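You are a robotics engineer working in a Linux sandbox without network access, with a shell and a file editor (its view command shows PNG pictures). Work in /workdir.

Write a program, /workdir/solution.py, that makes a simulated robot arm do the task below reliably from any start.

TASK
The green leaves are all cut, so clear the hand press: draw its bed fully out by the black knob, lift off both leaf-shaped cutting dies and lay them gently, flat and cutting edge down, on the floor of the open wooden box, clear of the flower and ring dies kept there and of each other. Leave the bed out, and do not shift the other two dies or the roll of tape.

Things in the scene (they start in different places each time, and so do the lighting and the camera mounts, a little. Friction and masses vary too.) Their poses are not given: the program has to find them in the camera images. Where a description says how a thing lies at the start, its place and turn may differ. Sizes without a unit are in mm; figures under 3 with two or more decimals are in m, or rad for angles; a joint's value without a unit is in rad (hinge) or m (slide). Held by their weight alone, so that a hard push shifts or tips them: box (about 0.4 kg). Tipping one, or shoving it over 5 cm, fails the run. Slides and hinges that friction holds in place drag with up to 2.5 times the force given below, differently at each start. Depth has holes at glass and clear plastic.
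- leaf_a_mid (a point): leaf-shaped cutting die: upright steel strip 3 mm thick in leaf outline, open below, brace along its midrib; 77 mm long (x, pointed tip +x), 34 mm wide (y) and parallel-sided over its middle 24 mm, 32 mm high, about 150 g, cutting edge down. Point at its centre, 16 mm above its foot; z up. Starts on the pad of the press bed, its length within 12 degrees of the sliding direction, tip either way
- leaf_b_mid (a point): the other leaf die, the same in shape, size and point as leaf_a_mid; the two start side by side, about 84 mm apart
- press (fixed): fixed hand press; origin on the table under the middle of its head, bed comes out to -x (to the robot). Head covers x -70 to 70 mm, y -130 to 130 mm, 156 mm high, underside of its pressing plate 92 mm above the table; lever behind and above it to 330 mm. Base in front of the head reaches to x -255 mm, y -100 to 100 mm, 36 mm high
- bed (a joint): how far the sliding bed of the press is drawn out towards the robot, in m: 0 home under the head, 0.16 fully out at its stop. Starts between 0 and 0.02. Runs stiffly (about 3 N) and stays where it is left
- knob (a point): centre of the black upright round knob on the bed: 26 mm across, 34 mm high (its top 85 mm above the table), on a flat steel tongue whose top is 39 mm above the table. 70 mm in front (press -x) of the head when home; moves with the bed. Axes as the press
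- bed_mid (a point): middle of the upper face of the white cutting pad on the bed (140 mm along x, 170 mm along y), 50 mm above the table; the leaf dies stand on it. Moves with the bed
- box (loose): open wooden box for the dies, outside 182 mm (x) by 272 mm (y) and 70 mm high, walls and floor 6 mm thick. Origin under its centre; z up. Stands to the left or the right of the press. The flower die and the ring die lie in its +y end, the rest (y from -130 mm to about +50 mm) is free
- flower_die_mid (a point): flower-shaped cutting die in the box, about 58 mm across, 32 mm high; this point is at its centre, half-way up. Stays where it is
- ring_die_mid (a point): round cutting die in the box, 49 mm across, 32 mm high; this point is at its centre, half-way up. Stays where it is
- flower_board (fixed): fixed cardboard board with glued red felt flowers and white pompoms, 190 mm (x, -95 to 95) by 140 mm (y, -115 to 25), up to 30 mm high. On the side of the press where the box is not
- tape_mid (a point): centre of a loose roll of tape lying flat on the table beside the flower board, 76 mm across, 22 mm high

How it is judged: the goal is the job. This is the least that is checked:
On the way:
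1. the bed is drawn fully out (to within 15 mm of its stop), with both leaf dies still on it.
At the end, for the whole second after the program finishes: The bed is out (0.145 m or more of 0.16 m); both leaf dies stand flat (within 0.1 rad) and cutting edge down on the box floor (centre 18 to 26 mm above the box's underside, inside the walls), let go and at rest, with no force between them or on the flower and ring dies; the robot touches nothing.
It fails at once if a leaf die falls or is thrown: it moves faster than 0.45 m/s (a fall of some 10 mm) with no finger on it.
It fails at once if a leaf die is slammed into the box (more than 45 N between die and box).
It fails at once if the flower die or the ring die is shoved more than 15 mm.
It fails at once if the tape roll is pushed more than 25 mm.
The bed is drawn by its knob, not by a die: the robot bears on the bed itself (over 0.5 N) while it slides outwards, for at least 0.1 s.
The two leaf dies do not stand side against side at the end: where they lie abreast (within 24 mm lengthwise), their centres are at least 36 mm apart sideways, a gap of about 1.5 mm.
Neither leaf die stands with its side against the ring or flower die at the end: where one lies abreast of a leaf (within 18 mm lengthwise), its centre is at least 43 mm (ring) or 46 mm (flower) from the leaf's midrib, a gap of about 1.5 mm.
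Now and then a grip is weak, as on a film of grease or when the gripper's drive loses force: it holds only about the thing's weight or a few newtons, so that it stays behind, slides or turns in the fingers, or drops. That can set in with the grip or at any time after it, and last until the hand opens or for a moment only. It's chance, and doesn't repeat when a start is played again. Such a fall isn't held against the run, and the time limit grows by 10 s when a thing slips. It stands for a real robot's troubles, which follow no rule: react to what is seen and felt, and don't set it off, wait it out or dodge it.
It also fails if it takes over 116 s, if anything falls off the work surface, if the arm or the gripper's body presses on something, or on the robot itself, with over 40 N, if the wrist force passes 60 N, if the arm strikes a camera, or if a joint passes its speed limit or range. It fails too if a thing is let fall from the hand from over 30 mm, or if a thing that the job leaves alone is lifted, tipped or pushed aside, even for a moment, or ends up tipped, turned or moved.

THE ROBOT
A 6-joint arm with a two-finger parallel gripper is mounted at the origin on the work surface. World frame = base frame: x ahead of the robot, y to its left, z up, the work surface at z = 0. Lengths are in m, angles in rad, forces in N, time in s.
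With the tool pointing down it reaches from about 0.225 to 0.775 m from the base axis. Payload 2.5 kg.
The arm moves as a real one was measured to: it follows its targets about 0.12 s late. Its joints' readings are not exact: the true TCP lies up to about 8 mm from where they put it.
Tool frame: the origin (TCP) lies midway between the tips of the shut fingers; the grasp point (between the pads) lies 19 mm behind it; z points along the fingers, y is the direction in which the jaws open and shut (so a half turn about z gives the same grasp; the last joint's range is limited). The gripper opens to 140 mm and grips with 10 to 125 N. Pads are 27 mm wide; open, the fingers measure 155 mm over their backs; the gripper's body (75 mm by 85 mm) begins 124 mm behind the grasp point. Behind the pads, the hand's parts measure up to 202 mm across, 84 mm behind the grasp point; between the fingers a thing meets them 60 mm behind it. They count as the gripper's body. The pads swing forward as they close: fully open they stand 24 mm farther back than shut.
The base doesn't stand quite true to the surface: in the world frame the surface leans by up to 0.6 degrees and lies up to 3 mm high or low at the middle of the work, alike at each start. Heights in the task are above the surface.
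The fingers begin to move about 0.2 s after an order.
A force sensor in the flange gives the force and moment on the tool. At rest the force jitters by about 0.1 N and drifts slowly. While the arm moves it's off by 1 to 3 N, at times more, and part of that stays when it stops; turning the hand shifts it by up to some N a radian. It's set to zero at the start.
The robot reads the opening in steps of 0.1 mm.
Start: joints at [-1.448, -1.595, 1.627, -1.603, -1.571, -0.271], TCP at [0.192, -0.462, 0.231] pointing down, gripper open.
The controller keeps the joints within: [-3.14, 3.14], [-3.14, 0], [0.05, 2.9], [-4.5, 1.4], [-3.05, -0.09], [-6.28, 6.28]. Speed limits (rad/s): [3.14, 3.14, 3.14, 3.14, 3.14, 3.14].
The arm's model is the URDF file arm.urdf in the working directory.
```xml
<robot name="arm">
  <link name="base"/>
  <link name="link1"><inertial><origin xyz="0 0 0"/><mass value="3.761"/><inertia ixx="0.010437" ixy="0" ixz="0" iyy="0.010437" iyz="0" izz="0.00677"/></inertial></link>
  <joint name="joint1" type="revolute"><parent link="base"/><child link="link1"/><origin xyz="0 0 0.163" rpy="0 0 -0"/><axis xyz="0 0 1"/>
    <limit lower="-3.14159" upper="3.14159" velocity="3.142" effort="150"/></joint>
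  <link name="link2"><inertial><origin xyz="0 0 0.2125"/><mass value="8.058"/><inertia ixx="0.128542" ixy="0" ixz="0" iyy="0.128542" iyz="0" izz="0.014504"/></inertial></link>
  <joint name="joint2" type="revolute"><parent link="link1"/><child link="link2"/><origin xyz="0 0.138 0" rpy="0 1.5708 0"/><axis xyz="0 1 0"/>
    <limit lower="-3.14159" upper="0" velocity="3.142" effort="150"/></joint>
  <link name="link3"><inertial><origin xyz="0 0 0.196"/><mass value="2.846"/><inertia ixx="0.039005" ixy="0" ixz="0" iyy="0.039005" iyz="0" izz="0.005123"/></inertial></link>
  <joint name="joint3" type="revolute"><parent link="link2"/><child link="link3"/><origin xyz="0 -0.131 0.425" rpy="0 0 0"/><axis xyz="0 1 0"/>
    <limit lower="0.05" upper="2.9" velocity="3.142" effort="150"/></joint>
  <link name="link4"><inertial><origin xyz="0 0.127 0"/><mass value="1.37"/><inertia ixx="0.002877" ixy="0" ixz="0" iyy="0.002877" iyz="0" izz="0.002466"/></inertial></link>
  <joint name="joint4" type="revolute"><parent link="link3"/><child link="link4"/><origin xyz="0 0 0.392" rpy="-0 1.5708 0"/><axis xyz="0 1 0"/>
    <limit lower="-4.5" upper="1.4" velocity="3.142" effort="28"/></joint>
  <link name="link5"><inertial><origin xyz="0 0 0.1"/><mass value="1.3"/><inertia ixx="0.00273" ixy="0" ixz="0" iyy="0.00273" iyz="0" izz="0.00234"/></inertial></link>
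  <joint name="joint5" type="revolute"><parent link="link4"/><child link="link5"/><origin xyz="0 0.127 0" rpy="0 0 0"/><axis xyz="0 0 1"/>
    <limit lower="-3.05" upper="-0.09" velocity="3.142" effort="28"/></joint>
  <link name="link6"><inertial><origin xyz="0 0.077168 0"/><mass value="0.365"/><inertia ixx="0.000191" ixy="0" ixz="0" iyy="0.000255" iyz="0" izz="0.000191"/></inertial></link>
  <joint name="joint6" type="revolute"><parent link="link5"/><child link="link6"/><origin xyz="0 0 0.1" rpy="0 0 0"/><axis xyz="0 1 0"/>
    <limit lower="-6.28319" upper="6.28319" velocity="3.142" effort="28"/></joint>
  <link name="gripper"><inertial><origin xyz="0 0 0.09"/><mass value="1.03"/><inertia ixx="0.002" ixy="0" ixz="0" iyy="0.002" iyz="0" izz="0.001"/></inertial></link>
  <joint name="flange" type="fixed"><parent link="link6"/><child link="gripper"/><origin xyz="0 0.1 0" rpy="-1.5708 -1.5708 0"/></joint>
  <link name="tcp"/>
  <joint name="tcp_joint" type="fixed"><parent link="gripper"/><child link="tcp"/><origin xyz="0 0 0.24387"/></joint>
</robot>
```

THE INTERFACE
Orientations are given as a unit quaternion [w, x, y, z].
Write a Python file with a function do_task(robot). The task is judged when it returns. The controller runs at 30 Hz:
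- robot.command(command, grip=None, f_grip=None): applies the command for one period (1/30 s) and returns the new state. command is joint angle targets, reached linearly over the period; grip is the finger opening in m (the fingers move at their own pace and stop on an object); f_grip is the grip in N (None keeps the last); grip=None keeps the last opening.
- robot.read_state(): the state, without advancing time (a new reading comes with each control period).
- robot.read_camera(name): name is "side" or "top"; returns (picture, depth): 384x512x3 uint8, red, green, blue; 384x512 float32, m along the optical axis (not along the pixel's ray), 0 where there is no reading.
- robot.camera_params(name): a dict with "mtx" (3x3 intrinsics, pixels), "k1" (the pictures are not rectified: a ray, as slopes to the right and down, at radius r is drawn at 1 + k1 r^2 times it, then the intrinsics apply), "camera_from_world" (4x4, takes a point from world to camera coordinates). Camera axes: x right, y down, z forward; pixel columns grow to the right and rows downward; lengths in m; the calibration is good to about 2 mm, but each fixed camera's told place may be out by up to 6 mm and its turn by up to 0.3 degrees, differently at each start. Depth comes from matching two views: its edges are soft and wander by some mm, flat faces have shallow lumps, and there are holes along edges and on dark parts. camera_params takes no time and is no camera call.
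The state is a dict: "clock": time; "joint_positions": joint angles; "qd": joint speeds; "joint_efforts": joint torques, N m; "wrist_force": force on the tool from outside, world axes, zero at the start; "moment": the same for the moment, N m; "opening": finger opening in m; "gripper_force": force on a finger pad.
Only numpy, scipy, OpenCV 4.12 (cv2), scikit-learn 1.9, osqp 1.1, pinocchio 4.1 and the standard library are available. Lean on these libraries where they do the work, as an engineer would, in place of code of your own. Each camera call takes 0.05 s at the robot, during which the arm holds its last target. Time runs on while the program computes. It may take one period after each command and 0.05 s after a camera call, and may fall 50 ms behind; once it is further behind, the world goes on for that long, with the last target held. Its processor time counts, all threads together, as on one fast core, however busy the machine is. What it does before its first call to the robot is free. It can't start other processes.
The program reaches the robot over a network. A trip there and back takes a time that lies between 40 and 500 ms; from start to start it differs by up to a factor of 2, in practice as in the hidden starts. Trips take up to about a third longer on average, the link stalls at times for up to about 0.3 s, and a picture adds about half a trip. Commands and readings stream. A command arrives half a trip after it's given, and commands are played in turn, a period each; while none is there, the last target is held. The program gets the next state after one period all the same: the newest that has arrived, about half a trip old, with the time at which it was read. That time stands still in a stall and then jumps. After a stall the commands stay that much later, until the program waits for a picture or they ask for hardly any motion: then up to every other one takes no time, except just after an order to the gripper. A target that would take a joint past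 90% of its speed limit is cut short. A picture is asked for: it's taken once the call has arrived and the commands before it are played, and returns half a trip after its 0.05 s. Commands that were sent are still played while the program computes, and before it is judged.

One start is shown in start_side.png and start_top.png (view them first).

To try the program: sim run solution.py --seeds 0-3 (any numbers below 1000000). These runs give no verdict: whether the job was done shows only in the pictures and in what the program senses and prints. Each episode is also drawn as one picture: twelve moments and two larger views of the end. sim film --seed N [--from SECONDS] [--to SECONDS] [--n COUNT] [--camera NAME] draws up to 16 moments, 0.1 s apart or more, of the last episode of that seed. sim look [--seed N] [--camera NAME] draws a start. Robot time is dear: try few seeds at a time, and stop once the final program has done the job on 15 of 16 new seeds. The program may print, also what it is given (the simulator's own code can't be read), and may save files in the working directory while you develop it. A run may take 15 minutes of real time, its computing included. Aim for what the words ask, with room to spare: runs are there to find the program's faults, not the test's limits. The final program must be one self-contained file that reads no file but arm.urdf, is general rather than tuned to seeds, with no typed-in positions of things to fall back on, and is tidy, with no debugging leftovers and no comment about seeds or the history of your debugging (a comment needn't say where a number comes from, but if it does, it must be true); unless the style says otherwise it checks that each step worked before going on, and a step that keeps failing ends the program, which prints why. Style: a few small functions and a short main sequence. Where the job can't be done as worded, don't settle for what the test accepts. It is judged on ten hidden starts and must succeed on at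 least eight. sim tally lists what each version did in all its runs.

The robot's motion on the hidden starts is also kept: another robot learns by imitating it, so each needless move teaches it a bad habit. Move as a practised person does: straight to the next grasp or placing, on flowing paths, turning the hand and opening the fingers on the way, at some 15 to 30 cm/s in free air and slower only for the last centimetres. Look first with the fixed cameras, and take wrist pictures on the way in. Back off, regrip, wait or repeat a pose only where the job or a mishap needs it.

View /workdir/start_side.png

View /workdir/start_top.png

```bash
cd /workdir; ls -la; cat arm.urdf | head -5; sim --help; sim run --help; sim film --help; sim look --help; nproc; python3 -V
```

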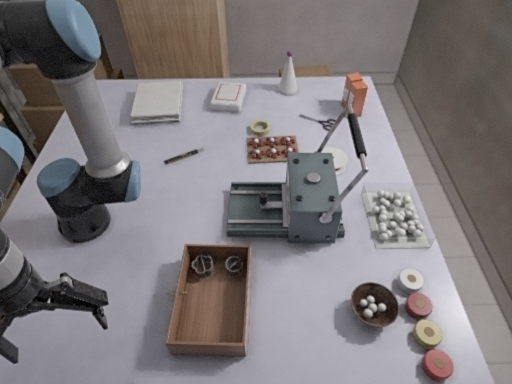

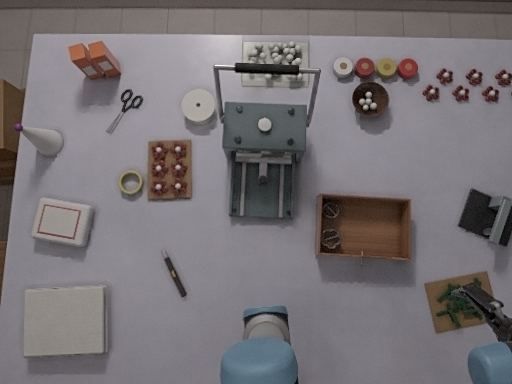

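```text
total 516
drwxr-xr-x  3 agent agent   4096 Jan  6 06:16 .
drwxr-xr-x 23 root  root    4096 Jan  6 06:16 ..
-rw-r--r--  1 agent agent   2854 Jan  1  1970 arm.urdf
drwxr-xr-x  2 agent agent   4096 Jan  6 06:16 pics
-rw-r--r--  1 agent agent 258298 Jan  1  1970 start_side.png
-rw-r--r--  1 agent agent 248562 Jan  1  1970 start_top.png
<robot name="arm">
  <link name="base"/>
  <link name="link1"><inertial><origin xyz="0 0 0"/><mass value="3.761"/><inertia ixx="0.010437" ixy="0" ixz="0" iyy="0.010437" iyz="0" izz="0.00677"/></inertial></link>
  <joint name="joint1" type="revolute"><parent link="base"/><child link="link1"/><origin xyz="0 0 0.163" rpy="0 0 -0"/><axis xyz="0 0 1"/>
    <limit lower="-3.14159" upper="3.14159" velocity="3.142" effort="150"/></joint>
usage: sim [-h] {run,look,film,tally} ...

positional arguments:
  {run,look,film,tally}

options:
  -h, --help            show this help message and exit
usage: sim run [-h] [--seeds SEEDS] [--film] program

positional arguments:
  program

options:
  -h, --help     show this help message and exit
  --seeds SEEDS
  --film
usage: sim film [-h] [--seed SEED] [--from START] [--to STOP] [--n N]
                [--camera CAMERA]

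options:
  -h, --help       show this help message and exit
  --seed SEED
  --from START
  --to STOP
  --n N
  --camera CAMERA
usage: sim look [-h] [--seed SEED] [--camera CAMERA]

options:
  -h, --help       show this help message and exit
  --seed SEED
  --camera CAMERA
4
Python 3.13.15
```

```bash
cd /workdir; mkdir -p d; cat > grab.py <<'E'
import numpy as np, pickle, time, os
def do_task(robot):
    s=robot.read_state(); print(s)
    out={'s':s}
    for n in ('top','side'):
        out[n]=[robot.read_camera(n) for _ in range(2)]; out[n+'_p']=robot.camera_params(n)
        print(robot.read_state()['clock'], out[n+'_p'])
    k=len([f for f in os.listdir('d') if f.startswith('g')])
    pickle.dump(out,open(f'd/g{k}_{os.getpid()}.pkl','wb'))
E
time sim run grab.py --seeds 0-5; ls d pics
```

```text
seed 0: ran (2.54 s)
  peaks (forces smoothed over 0.04 s; joint_speed as a share of its limit): {'wrist_N': 0.03, 'joint_speed': 0.0}
  printed:
    {'clock': 0.0, 'joint_positions': array([-1.448304, -1.5945  ,  1.6272  , -1.6035  , -1.5708  , -0.271308]), 'qd': array([ 0.00128348, -0.00087353, -0.00143687, -0.0016486 , -0.00197911,
           -0.00016213]), 'joint_efforts': array([ 3.42480560e-02, -2.21940924e+01, -2.37433454e+01, -2.68394568e+00,
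            5.87176737e-03,  6.81137880e-03]), 'wrist_force': array([0., 0., 0.]), 'moment': array([-3.48337114e-05, -4.90121448e-04,  2.96479561e-04]), 'gripper_force': 0.0, 'opening': 0.139997}
    0.5583 {'mtx': array([[382.60597334,   0.        , 257.79019686],
           [  0.        , 382.60597334, 181.98767396],
           [  0.        ,   0.        ,   1.        ]]), 'k1': -0.030743418389270968, 'camera_from_world': array([[-0.00730124, -0.9999667 , -0.0036445 ,  0.03234413],
           [-0.98412484,  0.00783178, -0.17730473,  0.55361245],
           [ 0.17732737,  0.0022921 , -0.98414925,  1.11139797],
           [ 0.        ,  0.        ,  0.        ,  1.        ]])}
    1.1667 {'mtx': array([[369.43911994,   0.        , 259.61982062],
           [  0.        , 369.43911994, 192.22021755],
           [  0.        ,   0.        ,   1.        ]]), 'k1': 0.0025093478979583113, 'camera_from_world': array([[ 9.99928013e-01,  1.19896444e-02, -4.67018069e-04,
            -5.51459324e-01],
           [ 8.47986724e-03, -7.33680505e-01, -6.79441688e-01,
             6.34249834e-02],
           [-8.48890626e-03,  6.79388817e-01, -7.33729360e-01,
             1.16997236e+00],
           [ 0.00000000e+00,  0.00000000e+00,  0.00000000e+00,
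             1.00000000e+00]])}
seed 1: ran (2.38 s)
  peaks (forces smoothed over 0.04 s; joint_speed as a share of its limit): {'wrist_N': 0.03, 'joint_speed': 0.0}
  printed:
    {'clock': 0.0, 'joint_positions': array([-1.448304, -1.5945  ,  1.6272  , -1.6035  , -1.5708  , -0.271296]), 'qd': array([-0.00043203,  0.00033579, -0.00107098, -0.00071937,  0.00279462,
            0.00200246]), 'joint_efforts': array([ 3.80071470e-02, -2.22168236e+01, -2.37347658e+01, -2.68137135e+00,
            2.50272582e-02,  1.60201235e-02]), 'wrist_force': array([0., 0., 0.]), 'moment': array([0.00568079, 0.00378697, 0.00214058]), 'gripper_force': 0.0, 'opening': 0.139997}
    0.4583 {'mtx': array([[382.60597334,   0.        , 257.79019686],
           [  0.        , 382.60597334, 181.98767396],
           [  0.        ,   0.        ,   1.        ]]), 'k1': -0.030743418389270968, 'camera_from_world': array([[-0.01986404, -0.99975363, -0.00990494,  0.0544937 ],
           [-0.98243873,  0.02135644, -0.18535922,  0.54891989],
           [ 0.18552509,  0.00604901, -0.98262091,  1.13064147],
           [ 0.        ,  0.        ,  0.        ,  1.        ]])}
    1.0 {'mtx': array([[369.43911994,   0.        , 259.61982062],
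           [  0.        , 369.43911994, 192.22021755],
           [  0.        ,   0.        ,   1.        ]]), 'k1': 0.0025093478979583113, 'camera_from_world': array([[ 0.9995799 , -0.01395562, -0.02540215, -0.54712171],
           [-0.02739232, -0.74126752, -0.67065052,  0.09026905],
           [-0.00947045,  0.67106461, -0.74133839,  1.17238795],
           [ 0.        ,  0.        ,  0.        ,  1.        ]])}
seed 2: ran (2.77 s)
  peaks (forces smoothed over 0.04 s; joint_speed as a share of its limit): {'wrist_N': 0.03, 'joint_speed': 0.0}
  printed:
    {'clock': 0.0, 'joint_positions': array([-1.448292, -1.5945  ,  1.6272  , -1.6035  , -1.5708  , -0.271296]), 'qd': array([-0.00074139, -0.00121308,  0.00262501,  0.00027895,  0.00159258,
           -0.00198625]), 'joint_efforts': array([ 3.43103293e-02, -2.22321038e+01, -2.37440228e+01, -2.68429126e+00,
            7.44469014e-03, -1.26092781e-02]), 'wrist_force': array([0., 0., 0.]), 'moment': array([-8.72065146e-05,  8.25294135e-04,  6.22348903e-04]), 'gripper_force': 0.0, 'opening': 0.139997}
    0.625 {'mtx': array([[382.60597334,   0.        , 257.79019686],
           [  0.        , 382.60597334, 181.98767396],
           [  0.        ,   0.        ,   1.        ]]), 'k1': -0.030743418389270968, 'camera_from_world': array([[ 0.01452086, -0.99964649,  0.02227192,  0.02071805],
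           [-0.9833738 , -0.01830972, -0.18066742,  0.55750548],
           [ 0.18101134, -0.01927817, -0.98329205,  1.13735218],
           [ 0.        ,  0.        ,  0.        ,  1.        ]])}
    1.3667 {'mtx': array([[369.43911994,   0.        , 259.61982062],
           [  0.        , 369.43911994, 192.22021755],
           [  0.        ,   0.        ,   1.        ]]), 'k1': 0.0025093478979583113, 'camera_from_world': array([[ 9.99982917e-01, -3.49446316e-03,  4.68563510e-03,
            -5.63784947e-01],
           [ 4.02234981e-04, -7.58580800e-01, -6.51578858e-01,
             6.17292831e-02],
           [ 5.83135114e-03,  6.51569611e-01, -7.58566435e-01,
             1.17947958e+00],
           [ 0.00000000e+00,  0.00000000e+00,  0.00000000e+00,
             1.00000000e+00]])}
seed 3: ran (2.45 s)
  peaks (forces smoothed over 0.04 s; joint_speed as a share of its limit): {'wrist_N': 0.03, 'joint_speed': 0.0}
  printed:
    {'clock': 0.0, 'joint_positions': array([-1.448304, -1.5945  ,  1.6272  , -1.6035  , -1.5708  , -0.271296]), 'qd': array([-0.00114994,  0.00113797,  0.00131893,  0.00077277, -0.00040068,
           -0.00140368]), 'joint_efforts': array([ 1.98017680e-02, -2.22577760e+01, -2.37479281e+01, -2.66484344e+00,
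            1.56247461e-02, -2.60840536e-03]), 'wrist_force': array([0., 0., 0.]), 'moment': array([-0.00447217,  0.00070046,  0.00340925]), 'gripper_force': 0.0, 'opening': 0.139997}
    0.5 {'mtx': array([[382.60597334,   0.        , 257.79019686],
           [  0.        , 382.60597334, 181.98767396],
           [  0.        ,   0.        ,   1.        ]]), 'k1': -0.030743418389270968, 'camera_from_world': array([[ 0.02309018, -0.99965959, -0.01214661,  0.04264133],
           [-0.98826035, -0.0209881 , -0.15133071,  0.53620961],
           [ 0.15102426,  0.01549827, -0.98840856,  1.15103094],
           [ 0.        ,  0.        ,  0.        ,  1.        ]])}
    1.075 {'mtx': array([[369.43911994,   0.        , 259.61982062],
           [  0.        , 369.43911994, 192.22021755],
           [  0.        ,   0.        ,   1.        ]]), 'k1': 0.0025093478979583113, 'camera_from_world': array([[ 9.99994730e-01,  3.01994701e-03,  1.19200513e-03,
            -5.39269655e-01],
           [ 3.04158281e-03, -7.42973824e-01, -6.69313563e-01,
             6.88701392e-02],
           [-1.13566289e-03,  6.69313661e-01, -7.42979093e-01,
             1.15143031e+00],
           [ 0.00000000e+00,  0.00000000e+00,  0.00000000e+00,
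             1.00000000e+00]])}
seed 4: ran (2.73 s)
  peaks (forces smoothed over 0.04 s; joint_speed as a share of its limit): {'wrist_N': 0.03, 'joint_speed': 0.0}
  printed:
    {'clock': 0.0, 'joint_positions': array([-1.448304, -1.5945  ,  1.6272  , -1.6035  , -1.5708  , -0.271296]), 'qd': array([-0.00022818,  0.00048592,  0.00034182, -0.00172346, -0.0010556 ,
            0.00042798]), 'joint_efforts': array([ 3.12872219e-02, -2.22455537e+01, -2.37480057e+01, -2.67741697e+00,
           -8.05794368e-03, -9.60844480e-03]), 'wrist_force': array([0., 0., 0.]), 'moment': array([ 0.00079333, -0.00148379,  0.00694339]), 'gripper_force': 0.0, 'opening': 0.139997}
    0.6167 {'mtx': array([[382.60597334,   0.        , 257.79019686],
           [  0.        , 382.60597334, 181.98767396],
           [  0.        ,   0.        ,   1.        ]]), 'k1': -0.030743418389270968, 'camera_from_world': array([[ 0.01168784, -0.99975361, -0.01887111,  0.04187322],
           [-0.98233789, -0.00795548, -0.18694648,  0.55343715],
           [ 0.18675029,  0.02072281, -0.98218883,  1.13250855],
           [ 0.        ,  0.        ,  0.        ,  1.        ]])}
    1.3333 {'mtx': array([[369.43911994,   0.        , 259.61982062],
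           [  0.        , 369.43911994, 192.22021755],
           [  0.        ,   0.        ,   1.        ]]), 'k1': 0.0025093478979583113, 'camera_from_world': array([[ 0.99808178,  0.06170008, -0.00508504, -0.52378863],
           [ 0.04211118, -0.73681719, -0.67477928,  0.04726417],
           [-0.04538068,  0.67327077, -0.73800208,  1.2206589 ],
           [ 0.        ,  0.        ,  0.        ,  1.        ]])}
seed 5: ran (2.65 s)
  peaks (forces smoothed over 0.04 s; joint_speed as a share of its limit): {'wrist_N': 0.03, 'joint_speed': 0.0}
  printed:
    {'clock': 0.0, 'joint_positions': array([-1.448292, -1.5945  ,  1.6272  , -1.6035  , -1.5708  , -0.271308]), 'qd': array([ 0.00071705,  0.00251663, -0.000162  , -0.0028303 ,  0.00085397,
           -0.00020113]), 'joint_efforts': array([ 3.30018729e-02, -2.22773245e+01, -2.37653684e+01, -2.66942727e+00,
           -1.27104864e-02,  7.94786961e-03]), 'wrist_force': array([0., 0., 0.]), 'moment': array([-0.00668226, -0.00235022, -0.00057009]), 'gripper_force': 0.0, 'opening': 0.139997}
    0.6917 {'mtx': array([[382.60597334,   0.        , 257.79019686],
           [  0.        , 382.60597334, 181.98767396],
           [  0.        ,   0.        ,   1.        ]]), 'k1': -0.030743418389270968, 'camera_from_world': array([[-0.01595397, -0.9998102 ,  0.0111823 ,  0.03976537],
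           [-0.9847506 ,  0.013774  , -0.17342587,  0.54351325],
           [ 0.17323893, -0.01377861, -0.98478344,  1.12769002],
           [ 0.        ,  0.        ,  0.        ,  1.        ]])}
    1.2833 {'mtx': array([[369.43911994,   0.        , 259.61982062],
           [  0.        , 369.43911994, 192.22021755],
           [  0.        ,   0.        ,   1.        ]]), 'k1': 0.0025093478979583113, 'camera_from_world': array([[ 0.99952066, -0.02101829, -0.02273075, -0.53768371],
           [-0.03086249, -0.73437763, -0.67803908,  0.10476545],
           [-0.00244173,  0.6784156 , -0.73467429,  1.17398075],
           [ 0.        ,  0.        ,  0.        ,  1.        ]])}
6 run
d:
g0_942.pkl
g1_938.pkl
g2_937.pkl
g3_939.pkl
g4_1593.pkl
g5_1596.pkl

pics:

real	0m21.880s
user	0m0.016s
sys	0m0.016s
```

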